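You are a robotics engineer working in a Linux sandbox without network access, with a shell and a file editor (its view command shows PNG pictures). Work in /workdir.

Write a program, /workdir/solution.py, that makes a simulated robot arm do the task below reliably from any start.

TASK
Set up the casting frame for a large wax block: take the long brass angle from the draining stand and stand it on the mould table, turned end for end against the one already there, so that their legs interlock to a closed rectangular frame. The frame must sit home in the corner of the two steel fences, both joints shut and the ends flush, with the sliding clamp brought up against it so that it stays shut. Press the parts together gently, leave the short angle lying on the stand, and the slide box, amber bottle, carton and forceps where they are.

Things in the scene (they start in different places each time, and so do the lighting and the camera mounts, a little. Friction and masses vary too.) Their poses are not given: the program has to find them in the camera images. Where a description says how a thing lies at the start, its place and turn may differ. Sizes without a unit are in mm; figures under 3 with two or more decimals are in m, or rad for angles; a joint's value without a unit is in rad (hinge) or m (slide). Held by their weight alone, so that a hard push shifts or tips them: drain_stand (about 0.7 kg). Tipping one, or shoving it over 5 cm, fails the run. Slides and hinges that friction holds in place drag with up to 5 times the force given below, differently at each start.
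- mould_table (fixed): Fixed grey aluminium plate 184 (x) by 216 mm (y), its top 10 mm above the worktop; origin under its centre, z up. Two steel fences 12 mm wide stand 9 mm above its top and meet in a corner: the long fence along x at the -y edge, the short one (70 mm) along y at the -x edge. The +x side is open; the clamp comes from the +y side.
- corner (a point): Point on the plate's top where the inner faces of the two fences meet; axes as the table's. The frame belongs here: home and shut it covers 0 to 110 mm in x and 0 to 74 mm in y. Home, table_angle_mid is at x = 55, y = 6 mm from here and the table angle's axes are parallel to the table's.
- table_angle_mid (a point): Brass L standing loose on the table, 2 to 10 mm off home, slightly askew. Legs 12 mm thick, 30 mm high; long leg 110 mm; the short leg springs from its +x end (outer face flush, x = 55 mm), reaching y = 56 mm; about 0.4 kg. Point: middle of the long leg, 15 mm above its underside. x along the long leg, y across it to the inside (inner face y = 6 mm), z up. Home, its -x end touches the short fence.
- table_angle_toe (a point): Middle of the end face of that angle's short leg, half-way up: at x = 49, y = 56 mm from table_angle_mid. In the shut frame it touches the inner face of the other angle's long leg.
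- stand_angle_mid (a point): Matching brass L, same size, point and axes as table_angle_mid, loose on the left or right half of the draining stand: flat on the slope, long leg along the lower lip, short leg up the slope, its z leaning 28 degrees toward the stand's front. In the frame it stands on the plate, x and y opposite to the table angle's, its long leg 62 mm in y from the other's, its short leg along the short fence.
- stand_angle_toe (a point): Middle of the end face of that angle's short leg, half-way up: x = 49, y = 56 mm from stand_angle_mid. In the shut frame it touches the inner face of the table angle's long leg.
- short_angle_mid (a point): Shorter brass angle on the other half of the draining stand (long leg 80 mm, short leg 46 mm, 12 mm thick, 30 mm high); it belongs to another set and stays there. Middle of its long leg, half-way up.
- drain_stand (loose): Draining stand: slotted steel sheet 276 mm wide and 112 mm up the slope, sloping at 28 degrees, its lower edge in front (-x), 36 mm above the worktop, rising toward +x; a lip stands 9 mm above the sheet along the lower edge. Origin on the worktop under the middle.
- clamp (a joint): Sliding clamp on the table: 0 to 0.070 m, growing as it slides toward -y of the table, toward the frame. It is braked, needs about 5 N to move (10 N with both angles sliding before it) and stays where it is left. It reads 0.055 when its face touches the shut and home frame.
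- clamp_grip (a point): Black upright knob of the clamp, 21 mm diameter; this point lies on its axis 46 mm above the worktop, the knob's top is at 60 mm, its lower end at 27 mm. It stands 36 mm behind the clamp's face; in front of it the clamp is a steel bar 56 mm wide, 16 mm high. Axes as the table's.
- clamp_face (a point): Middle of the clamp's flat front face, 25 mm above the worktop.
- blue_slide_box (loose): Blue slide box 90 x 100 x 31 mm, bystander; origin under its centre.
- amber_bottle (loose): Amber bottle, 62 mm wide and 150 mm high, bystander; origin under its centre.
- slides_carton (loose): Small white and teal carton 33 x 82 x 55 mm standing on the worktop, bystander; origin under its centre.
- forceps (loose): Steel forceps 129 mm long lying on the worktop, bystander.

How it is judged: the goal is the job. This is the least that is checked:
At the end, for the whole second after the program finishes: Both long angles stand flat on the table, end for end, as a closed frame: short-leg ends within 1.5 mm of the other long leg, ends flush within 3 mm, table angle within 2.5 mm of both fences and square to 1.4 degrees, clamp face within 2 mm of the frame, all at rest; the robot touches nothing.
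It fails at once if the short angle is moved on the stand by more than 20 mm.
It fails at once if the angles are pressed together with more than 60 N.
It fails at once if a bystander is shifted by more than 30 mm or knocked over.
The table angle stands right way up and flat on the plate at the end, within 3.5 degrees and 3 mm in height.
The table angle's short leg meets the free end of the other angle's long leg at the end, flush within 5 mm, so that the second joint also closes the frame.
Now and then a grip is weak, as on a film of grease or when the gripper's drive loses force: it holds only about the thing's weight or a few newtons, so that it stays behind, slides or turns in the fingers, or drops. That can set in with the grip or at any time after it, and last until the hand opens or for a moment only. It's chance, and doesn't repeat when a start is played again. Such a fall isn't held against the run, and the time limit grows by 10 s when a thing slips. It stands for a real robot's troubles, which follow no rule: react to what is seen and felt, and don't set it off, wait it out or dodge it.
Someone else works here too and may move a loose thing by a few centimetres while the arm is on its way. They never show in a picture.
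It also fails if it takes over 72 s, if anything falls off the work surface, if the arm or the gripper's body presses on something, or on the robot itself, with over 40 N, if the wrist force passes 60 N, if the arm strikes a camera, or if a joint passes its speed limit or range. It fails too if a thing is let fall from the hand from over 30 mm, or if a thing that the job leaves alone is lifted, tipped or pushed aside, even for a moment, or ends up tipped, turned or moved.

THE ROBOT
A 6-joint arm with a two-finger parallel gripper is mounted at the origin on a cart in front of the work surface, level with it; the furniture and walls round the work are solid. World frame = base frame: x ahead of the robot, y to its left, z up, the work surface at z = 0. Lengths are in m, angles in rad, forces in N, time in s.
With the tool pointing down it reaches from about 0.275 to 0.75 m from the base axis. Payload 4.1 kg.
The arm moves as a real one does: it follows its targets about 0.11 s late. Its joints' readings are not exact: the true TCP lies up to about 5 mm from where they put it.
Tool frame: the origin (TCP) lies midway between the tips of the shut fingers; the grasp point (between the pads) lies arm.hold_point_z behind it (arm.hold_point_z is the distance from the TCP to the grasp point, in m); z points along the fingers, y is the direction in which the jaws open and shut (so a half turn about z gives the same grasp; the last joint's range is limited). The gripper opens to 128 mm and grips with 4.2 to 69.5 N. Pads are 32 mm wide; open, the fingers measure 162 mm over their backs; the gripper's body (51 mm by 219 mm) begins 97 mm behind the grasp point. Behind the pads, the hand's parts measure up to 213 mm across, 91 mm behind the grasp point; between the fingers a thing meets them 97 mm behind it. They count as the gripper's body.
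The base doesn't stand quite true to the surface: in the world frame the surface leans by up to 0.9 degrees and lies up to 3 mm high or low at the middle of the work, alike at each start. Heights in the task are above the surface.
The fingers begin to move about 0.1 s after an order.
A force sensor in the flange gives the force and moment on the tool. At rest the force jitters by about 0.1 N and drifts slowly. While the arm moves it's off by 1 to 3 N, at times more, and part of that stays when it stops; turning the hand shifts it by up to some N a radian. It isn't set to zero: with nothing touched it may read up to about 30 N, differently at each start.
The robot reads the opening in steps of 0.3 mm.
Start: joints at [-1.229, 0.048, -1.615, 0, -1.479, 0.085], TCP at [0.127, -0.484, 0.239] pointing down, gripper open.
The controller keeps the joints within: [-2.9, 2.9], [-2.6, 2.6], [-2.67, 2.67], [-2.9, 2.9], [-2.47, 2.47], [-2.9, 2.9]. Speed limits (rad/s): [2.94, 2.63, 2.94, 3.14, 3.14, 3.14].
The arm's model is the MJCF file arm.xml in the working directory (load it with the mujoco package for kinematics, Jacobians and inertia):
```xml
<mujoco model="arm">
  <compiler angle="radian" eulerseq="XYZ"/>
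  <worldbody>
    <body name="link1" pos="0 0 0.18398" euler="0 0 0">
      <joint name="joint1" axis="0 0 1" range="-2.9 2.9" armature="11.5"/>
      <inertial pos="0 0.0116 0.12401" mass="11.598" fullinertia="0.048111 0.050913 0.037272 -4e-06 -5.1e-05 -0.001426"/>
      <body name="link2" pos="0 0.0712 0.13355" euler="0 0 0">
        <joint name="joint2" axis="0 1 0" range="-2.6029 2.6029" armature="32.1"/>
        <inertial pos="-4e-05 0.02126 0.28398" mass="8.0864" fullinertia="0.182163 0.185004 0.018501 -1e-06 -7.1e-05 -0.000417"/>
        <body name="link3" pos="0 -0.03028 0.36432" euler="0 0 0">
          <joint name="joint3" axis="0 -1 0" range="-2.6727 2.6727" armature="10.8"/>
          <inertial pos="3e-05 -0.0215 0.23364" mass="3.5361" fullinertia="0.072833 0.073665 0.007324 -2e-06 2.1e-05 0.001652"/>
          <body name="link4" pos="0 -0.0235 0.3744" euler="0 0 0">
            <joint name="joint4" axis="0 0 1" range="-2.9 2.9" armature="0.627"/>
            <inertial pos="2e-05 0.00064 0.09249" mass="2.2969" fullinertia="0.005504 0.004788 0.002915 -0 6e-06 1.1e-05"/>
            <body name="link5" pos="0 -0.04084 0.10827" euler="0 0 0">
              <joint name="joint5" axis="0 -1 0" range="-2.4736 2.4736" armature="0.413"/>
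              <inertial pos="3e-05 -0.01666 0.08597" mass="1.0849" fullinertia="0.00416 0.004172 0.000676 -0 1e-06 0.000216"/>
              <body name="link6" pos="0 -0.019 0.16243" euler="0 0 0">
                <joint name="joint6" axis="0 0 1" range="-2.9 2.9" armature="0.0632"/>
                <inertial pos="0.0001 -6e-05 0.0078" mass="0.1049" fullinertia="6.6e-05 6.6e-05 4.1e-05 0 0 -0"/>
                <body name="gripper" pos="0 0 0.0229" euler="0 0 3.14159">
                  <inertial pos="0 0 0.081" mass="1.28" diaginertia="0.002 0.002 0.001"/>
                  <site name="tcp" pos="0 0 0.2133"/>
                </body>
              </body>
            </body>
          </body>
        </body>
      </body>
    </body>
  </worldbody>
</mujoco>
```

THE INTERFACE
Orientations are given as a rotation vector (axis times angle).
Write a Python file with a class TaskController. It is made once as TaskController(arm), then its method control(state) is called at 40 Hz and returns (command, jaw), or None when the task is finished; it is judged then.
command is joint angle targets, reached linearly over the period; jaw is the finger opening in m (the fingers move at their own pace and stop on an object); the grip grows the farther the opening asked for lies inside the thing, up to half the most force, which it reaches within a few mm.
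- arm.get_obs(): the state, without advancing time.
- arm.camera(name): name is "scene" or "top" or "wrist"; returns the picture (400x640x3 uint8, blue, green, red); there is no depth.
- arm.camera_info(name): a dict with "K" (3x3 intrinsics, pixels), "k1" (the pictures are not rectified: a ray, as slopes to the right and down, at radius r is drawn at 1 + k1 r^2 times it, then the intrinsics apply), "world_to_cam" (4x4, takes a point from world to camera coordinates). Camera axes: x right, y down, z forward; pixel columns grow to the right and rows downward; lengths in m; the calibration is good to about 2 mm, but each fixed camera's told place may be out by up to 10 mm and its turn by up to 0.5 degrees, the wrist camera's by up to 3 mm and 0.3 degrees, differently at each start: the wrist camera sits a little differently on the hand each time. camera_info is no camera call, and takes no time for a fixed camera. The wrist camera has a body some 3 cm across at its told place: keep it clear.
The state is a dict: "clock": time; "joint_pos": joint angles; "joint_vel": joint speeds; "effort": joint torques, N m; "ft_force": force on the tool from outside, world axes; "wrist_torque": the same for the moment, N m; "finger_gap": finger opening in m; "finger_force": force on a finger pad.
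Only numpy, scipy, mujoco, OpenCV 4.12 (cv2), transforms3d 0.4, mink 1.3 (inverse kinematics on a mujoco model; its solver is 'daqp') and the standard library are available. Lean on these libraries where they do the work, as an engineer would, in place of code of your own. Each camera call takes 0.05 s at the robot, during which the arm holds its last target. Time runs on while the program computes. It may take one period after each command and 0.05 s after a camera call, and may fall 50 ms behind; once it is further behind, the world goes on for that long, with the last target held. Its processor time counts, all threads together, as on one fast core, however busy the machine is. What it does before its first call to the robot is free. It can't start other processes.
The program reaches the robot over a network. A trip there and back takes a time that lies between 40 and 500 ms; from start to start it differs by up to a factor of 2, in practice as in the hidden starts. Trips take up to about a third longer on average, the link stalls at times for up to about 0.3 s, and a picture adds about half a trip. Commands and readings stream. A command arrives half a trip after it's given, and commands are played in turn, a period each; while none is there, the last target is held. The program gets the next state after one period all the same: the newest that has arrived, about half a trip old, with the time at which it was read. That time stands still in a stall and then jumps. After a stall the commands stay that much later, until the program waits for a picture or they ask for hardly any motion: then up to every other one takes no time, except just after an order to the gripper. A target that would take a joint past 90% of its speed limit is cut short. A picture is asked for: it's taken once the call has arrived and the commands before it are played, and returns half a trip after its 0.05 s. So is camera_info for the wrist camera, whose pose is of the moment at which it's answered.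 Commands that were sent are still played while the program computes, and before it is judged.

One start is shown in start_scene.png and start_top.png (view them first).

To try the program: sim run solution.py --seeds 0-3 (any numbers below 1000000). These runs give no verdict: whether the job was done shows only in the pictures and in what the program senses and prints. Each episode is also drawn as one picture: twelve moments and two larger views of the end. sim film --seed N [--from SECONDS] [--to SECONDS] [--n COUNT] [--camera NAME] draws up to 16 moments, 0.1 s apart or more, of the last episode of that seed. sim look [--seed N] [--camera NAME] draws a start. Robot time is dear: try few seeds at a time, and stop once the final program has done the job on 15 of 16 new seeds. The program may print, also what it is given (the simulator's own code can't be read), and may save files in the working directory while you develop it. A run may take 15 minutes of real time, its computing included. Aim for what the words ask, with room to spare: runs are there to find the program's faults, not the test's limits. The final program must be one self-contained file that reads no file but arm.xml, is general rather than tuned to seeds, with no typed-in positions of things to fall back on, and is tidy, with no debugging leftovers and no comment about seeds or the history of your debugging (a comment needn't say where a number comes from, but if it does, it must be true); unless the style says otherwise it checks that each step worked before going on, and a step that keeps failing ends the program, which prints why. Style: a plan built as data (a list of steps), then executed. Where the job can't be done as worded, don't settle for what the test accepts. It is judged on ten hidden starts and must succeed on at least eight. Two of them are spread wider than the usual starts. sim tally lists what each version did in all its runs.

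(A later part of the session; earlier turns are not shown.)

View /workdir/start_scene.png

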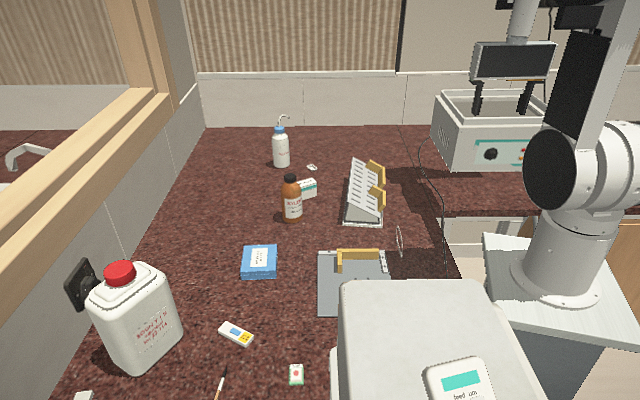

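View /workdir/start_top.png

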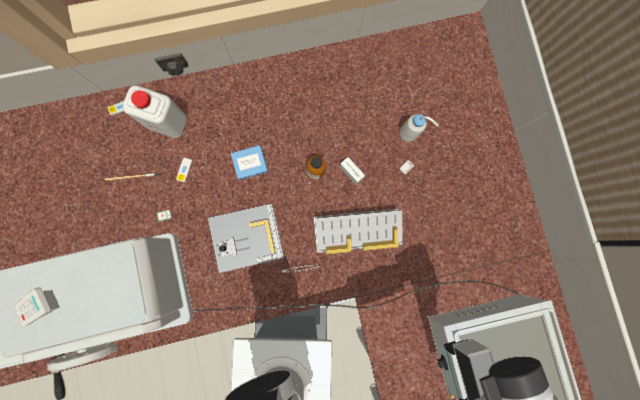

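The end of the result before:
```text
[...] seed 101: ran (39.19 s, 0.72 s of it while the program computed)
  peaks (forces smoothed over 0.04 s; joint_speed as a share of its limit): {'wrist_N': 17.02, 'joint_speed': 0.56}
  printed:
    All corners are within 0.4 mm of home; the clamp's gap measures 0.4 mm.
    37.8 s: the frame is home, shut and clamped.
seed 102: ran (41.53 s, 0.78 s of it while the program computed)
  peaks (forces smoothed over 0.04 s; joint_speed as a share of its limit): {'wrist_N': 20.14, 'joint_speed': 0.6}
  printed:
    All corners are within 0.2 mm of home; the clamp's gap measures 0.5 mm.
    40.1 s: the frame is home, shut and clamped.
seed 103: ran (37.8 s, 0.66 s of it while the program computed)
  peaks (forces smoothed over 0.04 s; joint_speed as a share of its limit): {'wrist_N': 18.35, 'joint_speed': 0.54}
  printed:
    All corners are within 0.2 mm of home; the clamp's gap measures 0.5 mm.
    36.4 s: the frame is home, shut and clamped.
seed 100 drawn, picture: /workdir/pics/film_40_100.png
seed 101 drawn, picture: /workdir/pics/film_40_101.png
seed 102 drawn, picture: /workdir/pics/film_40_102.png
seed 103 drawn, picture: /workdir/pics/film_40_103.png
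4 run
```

```bash
cd /workdir && cat > ends.py <<'E'
import sys,glob,os,cv2,numpy as np
rows=[]
for s in sys.argv[1:]:
    f=max(glob.glob(f'pics/film_*_{s}.png'),key=os.path.getmtime); im=cv2.imread(f)[675:].copy()
    cv2.putText(im,s,(480,40),0,1.2,(0,255,0),3); rows.append(im)
cv2.imwrite('m.png',np.vstack([np.hstack(rows[i:i+2]) for i in range(0,len(rows),2)]))
E
python ends.py 100 101 102 103
```

View /workdir/m.png

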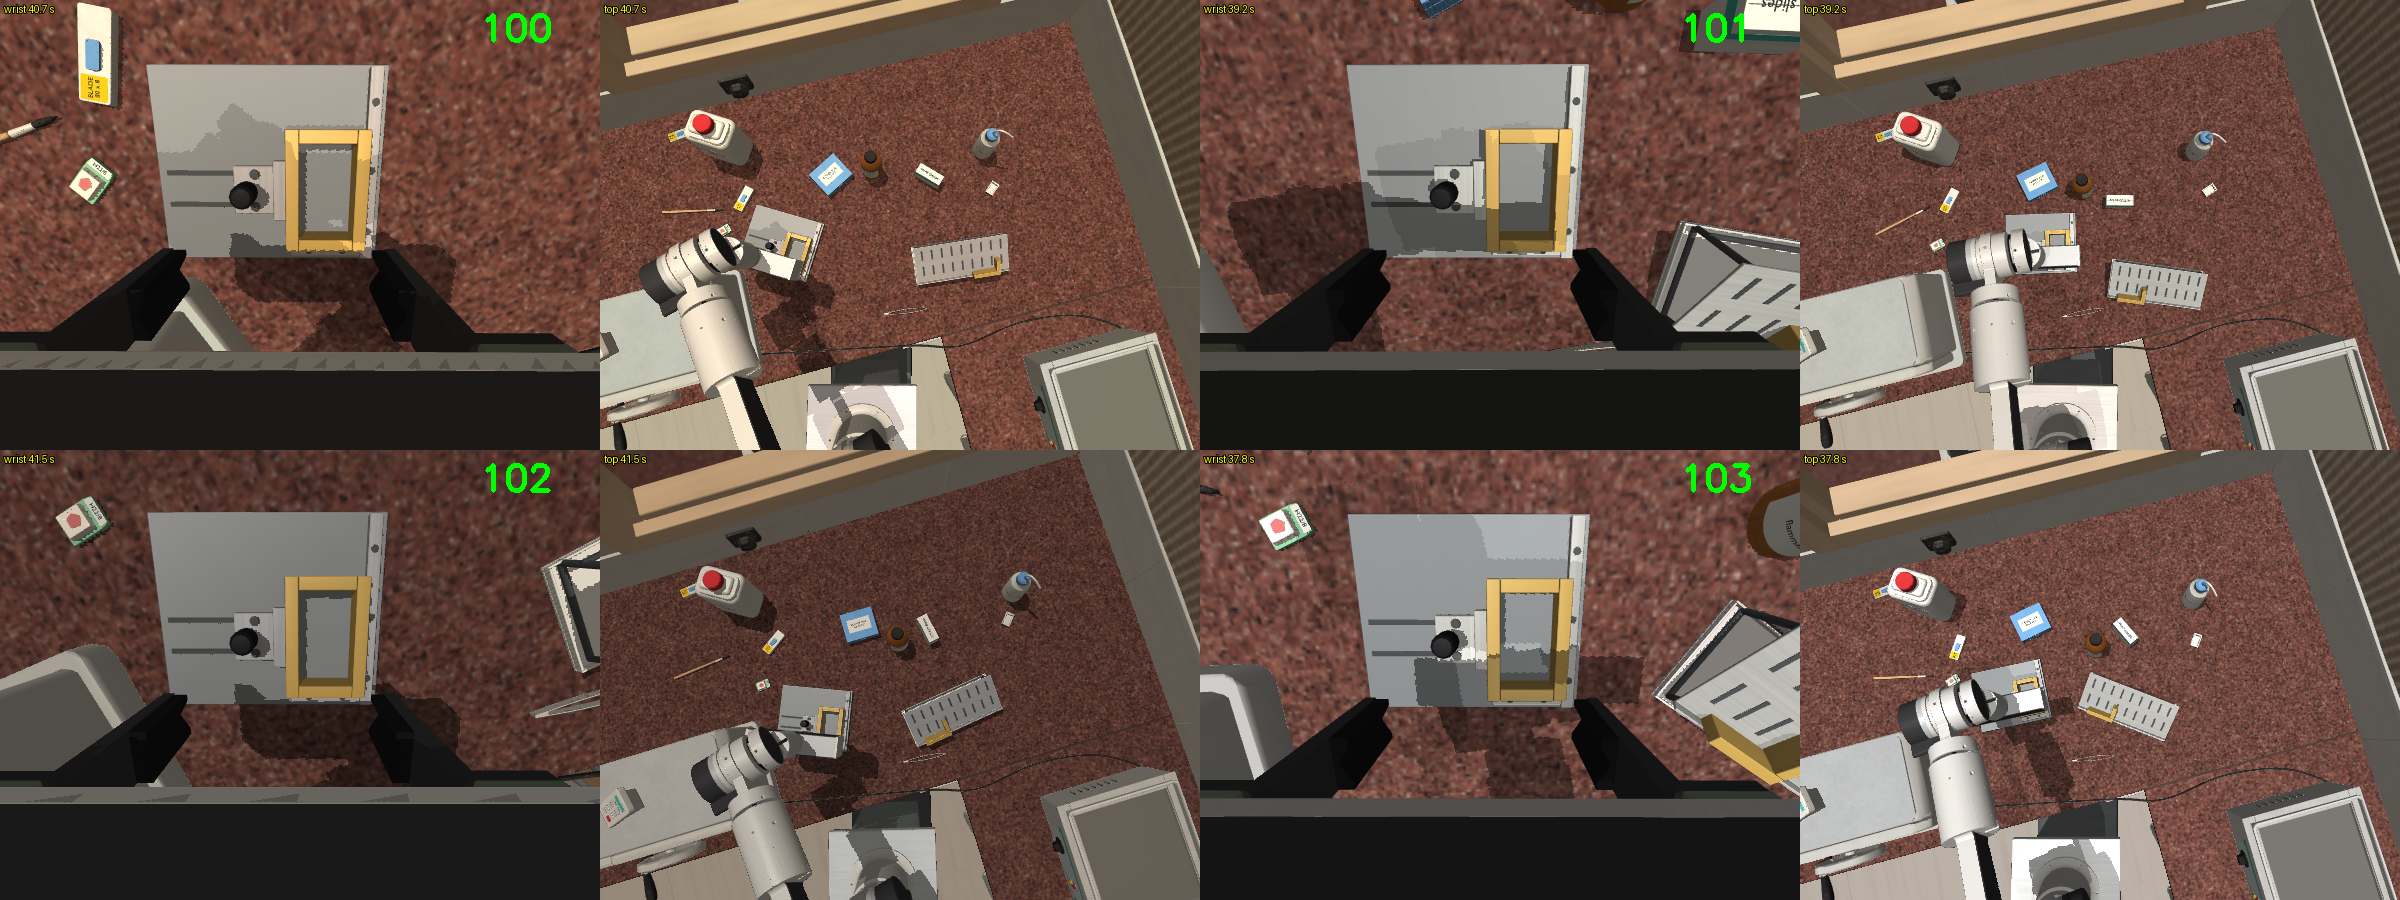

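```bash
cd /workdir && sim run solution.py --seeds 104-107 && python ends.py 104 105 106 107
```

View /workdir/m.png

```text
seed 104: ran (39.09 s, 0.68 s of it while the program computed)
  peaks (forces smoothed over 0.04 s; joint_speed as a share of its limit): {'wrist_N': 20.91, 'joint_speed': 0.55}
  printed:
    All corners are within 0.3 mm of home; the clamp's gap measures 0.3 mm.
    37.7 s: the frame is home, shut and clamped.
seed 105: ran (37.16 s, 0.63 s of it while the program computed)
  peaks (forces smoothed over 0.04 s; joint_speed as a share of its limit): {'wrist_N': 17.01, 'joint_speed': 0.56}
  printed:
    All corners are within 0.5 mm of home; the clamp's gap measures 0.5 mm.
    35.8 s: the frame is home, shut and clamped.
seed 106: ran (40.51 s, 0.67 s of it while the program computed)
  peaks (forces smoothed over 0.04 s; joint_speed as a share of its limit): {'wrist_N': 20.55, 'joint_speed': 0.56}
  printed:
    All corners are within 0.4 mm of home; the clamp's gap measures 0.6 mm.
    39.1 s: the frame is home, shut and clamped.
seed 107: ran (39.46 s, 0.65 s of it while the program computed)
  peaks (forces smoothed over 0.04 s; joint_speed as a share of its limit): {'wrist_N': 16.77, 'joint_speed': 0.55}
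  printed:
    All corners are within 0.3 mm of home; the clamp's gap measures 0.6 mm.
    38.1 s: the frame is home, shut and clamped.
seed 104 drawn, picture: /workdir/pics/film_44_104.png
seed 105 drawn, picture: /workdir/pics/film_44_105.png
seed 106 drawn, picture: /workdir/pics/film_44_106.png
seed 107 drawn, picture: /workdir/pics/film_44_107.png
4 run
```

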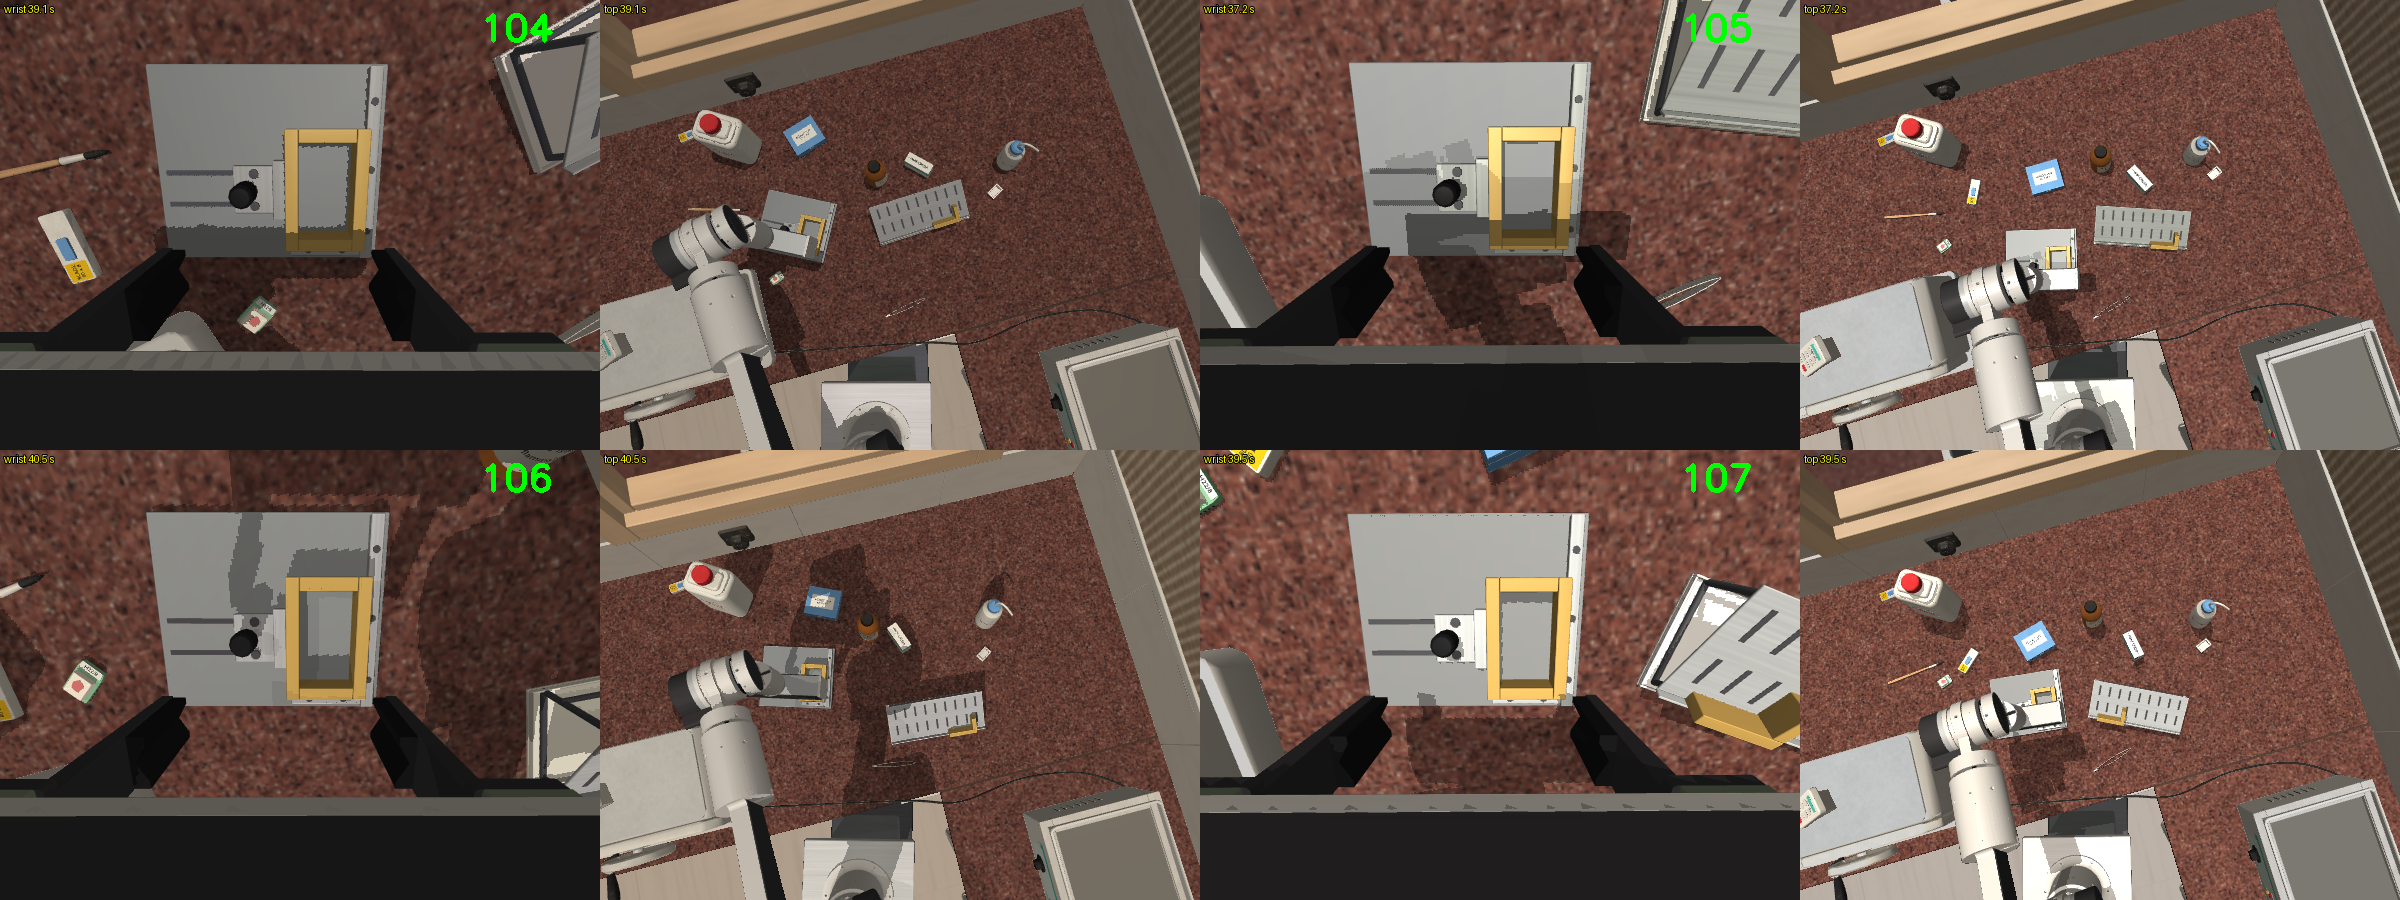

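```bash
cd /workdir && sim run solution.py --seeds 108-111 && python ends.py 108 109 110 111
```

View /workdir/m.png

```text
seed 108: ran (38.28 s, 0.63 s of it while the program computed)
  peaks (forces smoothed over 0.04 s; joint_speed as a share of its limit): {'wrist_N': 19.2, 'joint_speed': 0.56}
  printed:
    All corners are within 0.4 mm of home; the clamp's gap measures 0.4 mm.
    36.9 s: the frame is home, shut and clamped.
seed 109: ran (45.14 s, 0.84 s of it while the program computed)
  peaks (forces smoothed over 0.04 s; joint_speed as a share of its limit): {'wrist_N': 23.5, 'joint_speed': 0.56}
  printed:
    18.7 s, carry_long_angle: the long angle slipped out of the hand.
    All corners are within 0.5 mm of home; the clamp's gap measures 0.5 mm.
    43.8 s: the frame is home, shut and clamped.
seed 110: ran (38.98 s, 0.66 s of it while the program computed)
  peaks (forces smoothed over 0.04 s; joint_speed as a share of its limit): {'wrist_N': 22.95, 'joint_speed': 0.56}
  printed:
    All corners are within 0.4 mm of home; the clamp's gap measures 0.3 mm.
    37.6 s: the frame is home, shut and clamped.
seed 111: ran (37.87 s, 0.7 s of it while the program computed)
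  peaks (forces smoothed over 0.04 s; joint_speed as a share of its limit): {'wrist_N': 20.37, 'joint_speed': 0.54}
  printed:
    All corners are within 0.4 mm of home; the clamp's gap measures 0.5 mm.
    36.5 s: the frame is home, shut and clamped.
seed 108 drawn, picture: /workdir/pics/film_48_108.png
seed 109 drawn, picture: /workdir/pics/film_48_109.png
seed 110 drawn, picture: /workdir/pics/film_48_110.png
seed 111 drawn, picture: /workdir/pics/film_48_111.png
4 run
```

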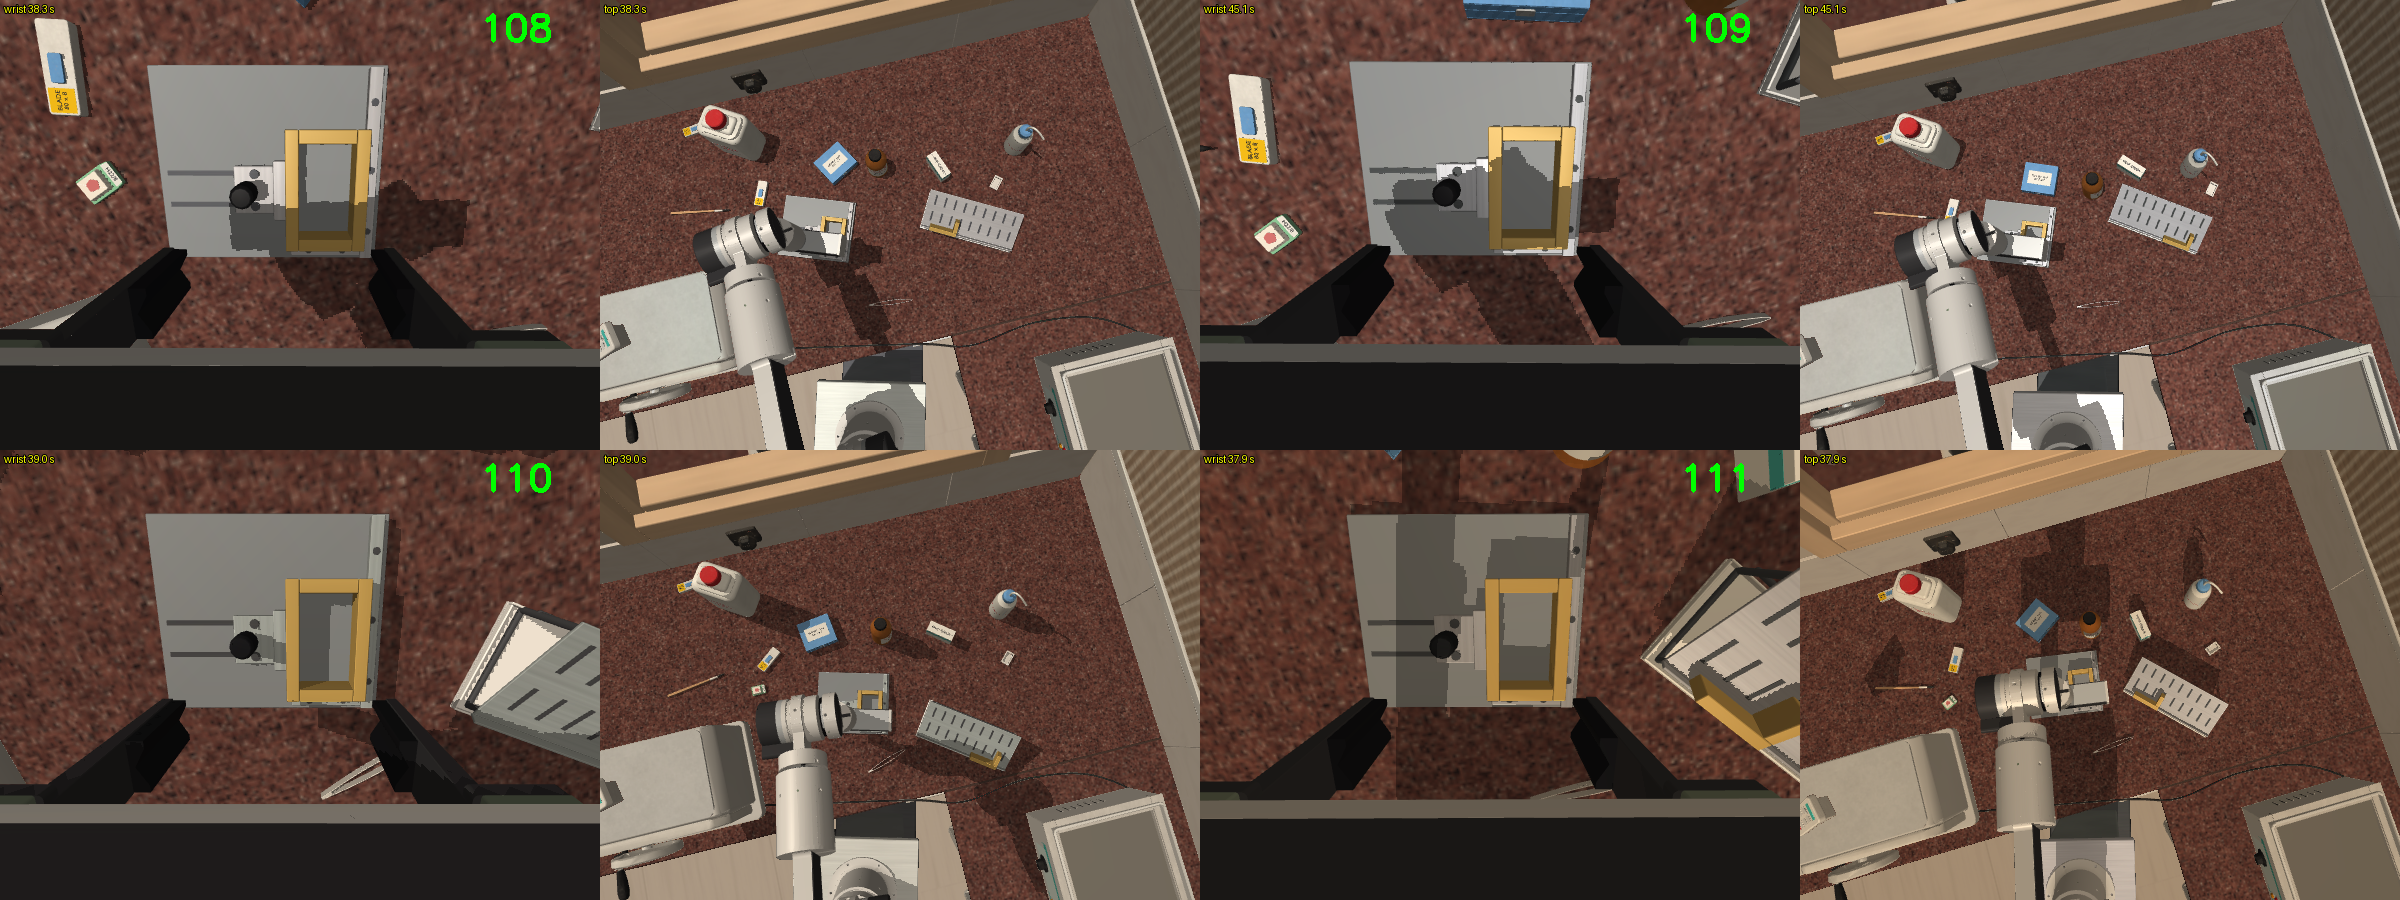

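```bash
cd /workdir && sim run solution.py --seeds 112-115 && python ends.py 112 113 114 115; sim tally
```

View /workdir/m.png

```text
seed 112: ran (41.78 s, 0.67 s of it while the program computed)
  peaks (forces smoothed over 0.04 s; joint_speed as a share of its limit): {'wrist_N': 18.7, 'joint_speed': 0.56}
  printed:
    All corners are within 0.4 mm of home; the clamp's gap measures 0.3 mm.
    40.4 s: the frame is home, shut and clamped.
seed 113: ran (38.23 s, 0.68 s of it while the program computed)
  peaks (forces smoothed over 0.04 s; joint_speed as a share of its limit): {'wrist_N': 22.07, 'joint_speed': 0.56}
  printed:
    All corners are within 0.4 mm of home; the clamp's gap measures 0.4 mm.
    36.8 s: the frame is home, shut and clamped.
seed 114: ran (38.66 s, 0.69 s of it while the program computed)
  peaks (forces smoothed over 0.04 s; joint_speed as a share of its limit): {'wrist_N': 17.14, 'joint_speed': 0.56}
  printed:
    All corners are within 0.4 mm of home; the clamp's gap measures 0.5 mm.
    37.3 s: the frame is home, shut and clamped.
seed 115: ran (39.68 s, 0.72 s of it while the program computed)
  peaks (forces smoothed over 0.04 s; joint_speed as a share of its limit): {'wrist_N': 20.5, 'joint_speed': 0.56}
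  printed:
    All corners are within 0.4 mm of home; the clamp's gap measures 0.5 mm.
    38.3 s: the frame is home, shut and clamped.
seed 112 drawn, picture: /workdir/pics/film_52_112.png
seed 113 drawn, picture: /workdir/pics/film_52_113.png
seed 114 drawn, picture: /workdir/pics/film_52_114.png
seed 115 drawn, picture: /workdir/pics/film_52_115.png
4 run
versions 1-7: 12 runs
version 8, dev.py: 4 runs, on seeds 7-10; peak wrist force 21 N, highest fall 3 mm, largest shift of a thing to be left alone 2 mm
version 9, dev.py: 4 runs, on seeds 8-9,11-12; peak wrist force 24 N, highest fall 2 mm, largest shift of a thing to be left alone 1 mm
version 10, dev.py: 4 runs, on seeds 12-15; peak wrist force 23 N, highest fall 1 mm, largest shift of a thing to be left alone 2 mm
version 11, dev.py: 2 runs, on seeds 16-17; peak wrist force 23 N, highest fall 32 mm, largest shift of a thing to be left alone 0 mm
version 12, dev.py: 1 runs, on seeds 18; peak wrist force 9 N, highest fall 0 mm, largest shift of a thing to be left alone 0 mm
version 13, dev.py: 1 runs, on seeds 19; peak wrist force 18 N, highest fall 21 mm, largest shift of a thing to be left alone 1 mm
version 14, dev.py: 1 runs, on seeds 18; peak wrist force 40 N, highest fall 1 mm, largest shift of a thing to be left alone 0 mm
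version 15, dev.py: 4 runs, on seeds 26,28-29,36; peak wrist force 25 N, highest fall 1 mm, largest shift of a thing to be left alone 1 mm
version 16, dev.py: 1 runs, on seeds 18; peak wrist force 61 N, highest fall 0 mm, largest shift of a thing to be left alone 0 mm
version 17, dev.py: 1 runs, on seeds 18; peak wrist force 25 N, highest fall 1 mm, largest shift of a thing to be left alone 0 mm
version 18, dev.py: 1 runs, on seeds 16; peak wrist force 19 N, highest fall 34 mm, largest shift of a thing to be left alone 0 mm
version 19, solution.py as it stands: 16 runs, on seeds 100-115; peak wrist force 24 N, highest fall 1 mm, largest shift of a thing to be left alone 2 mm
```

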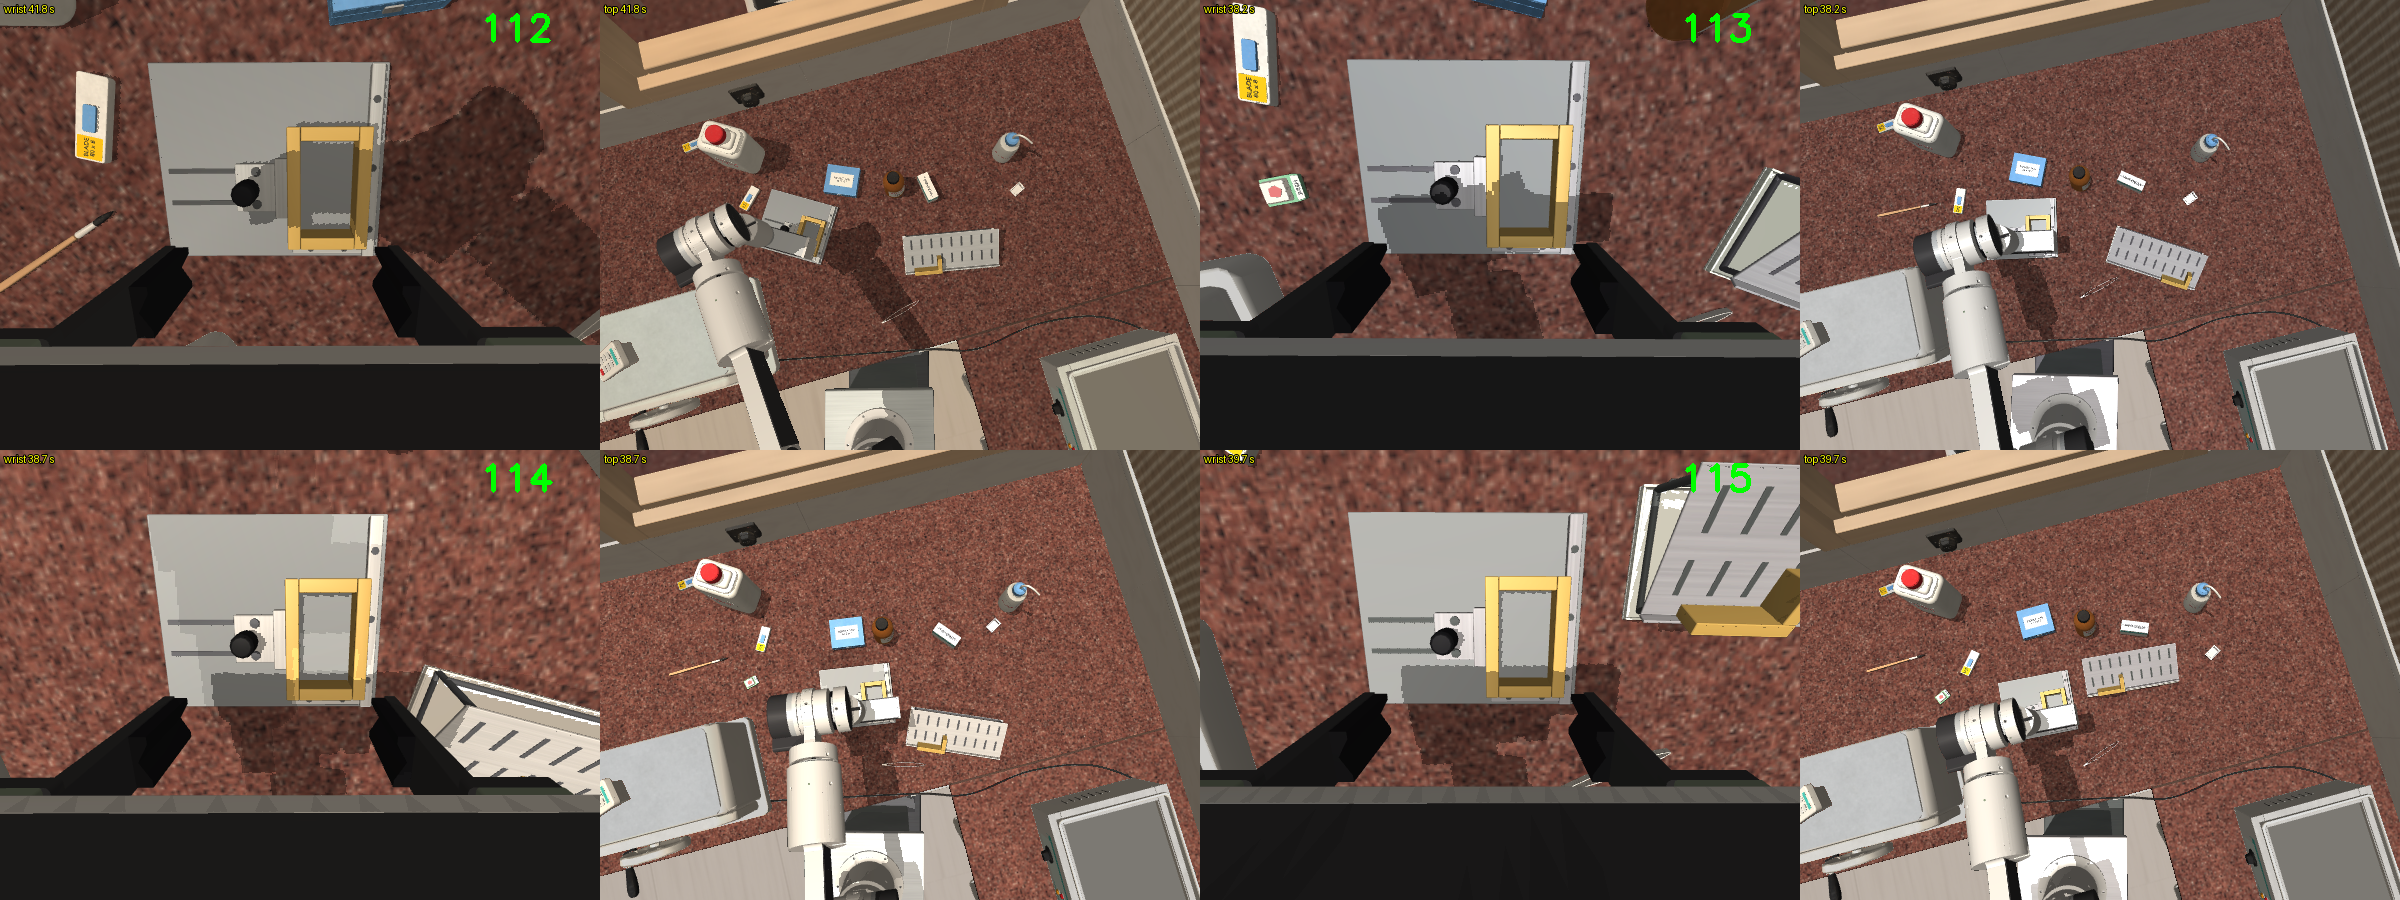

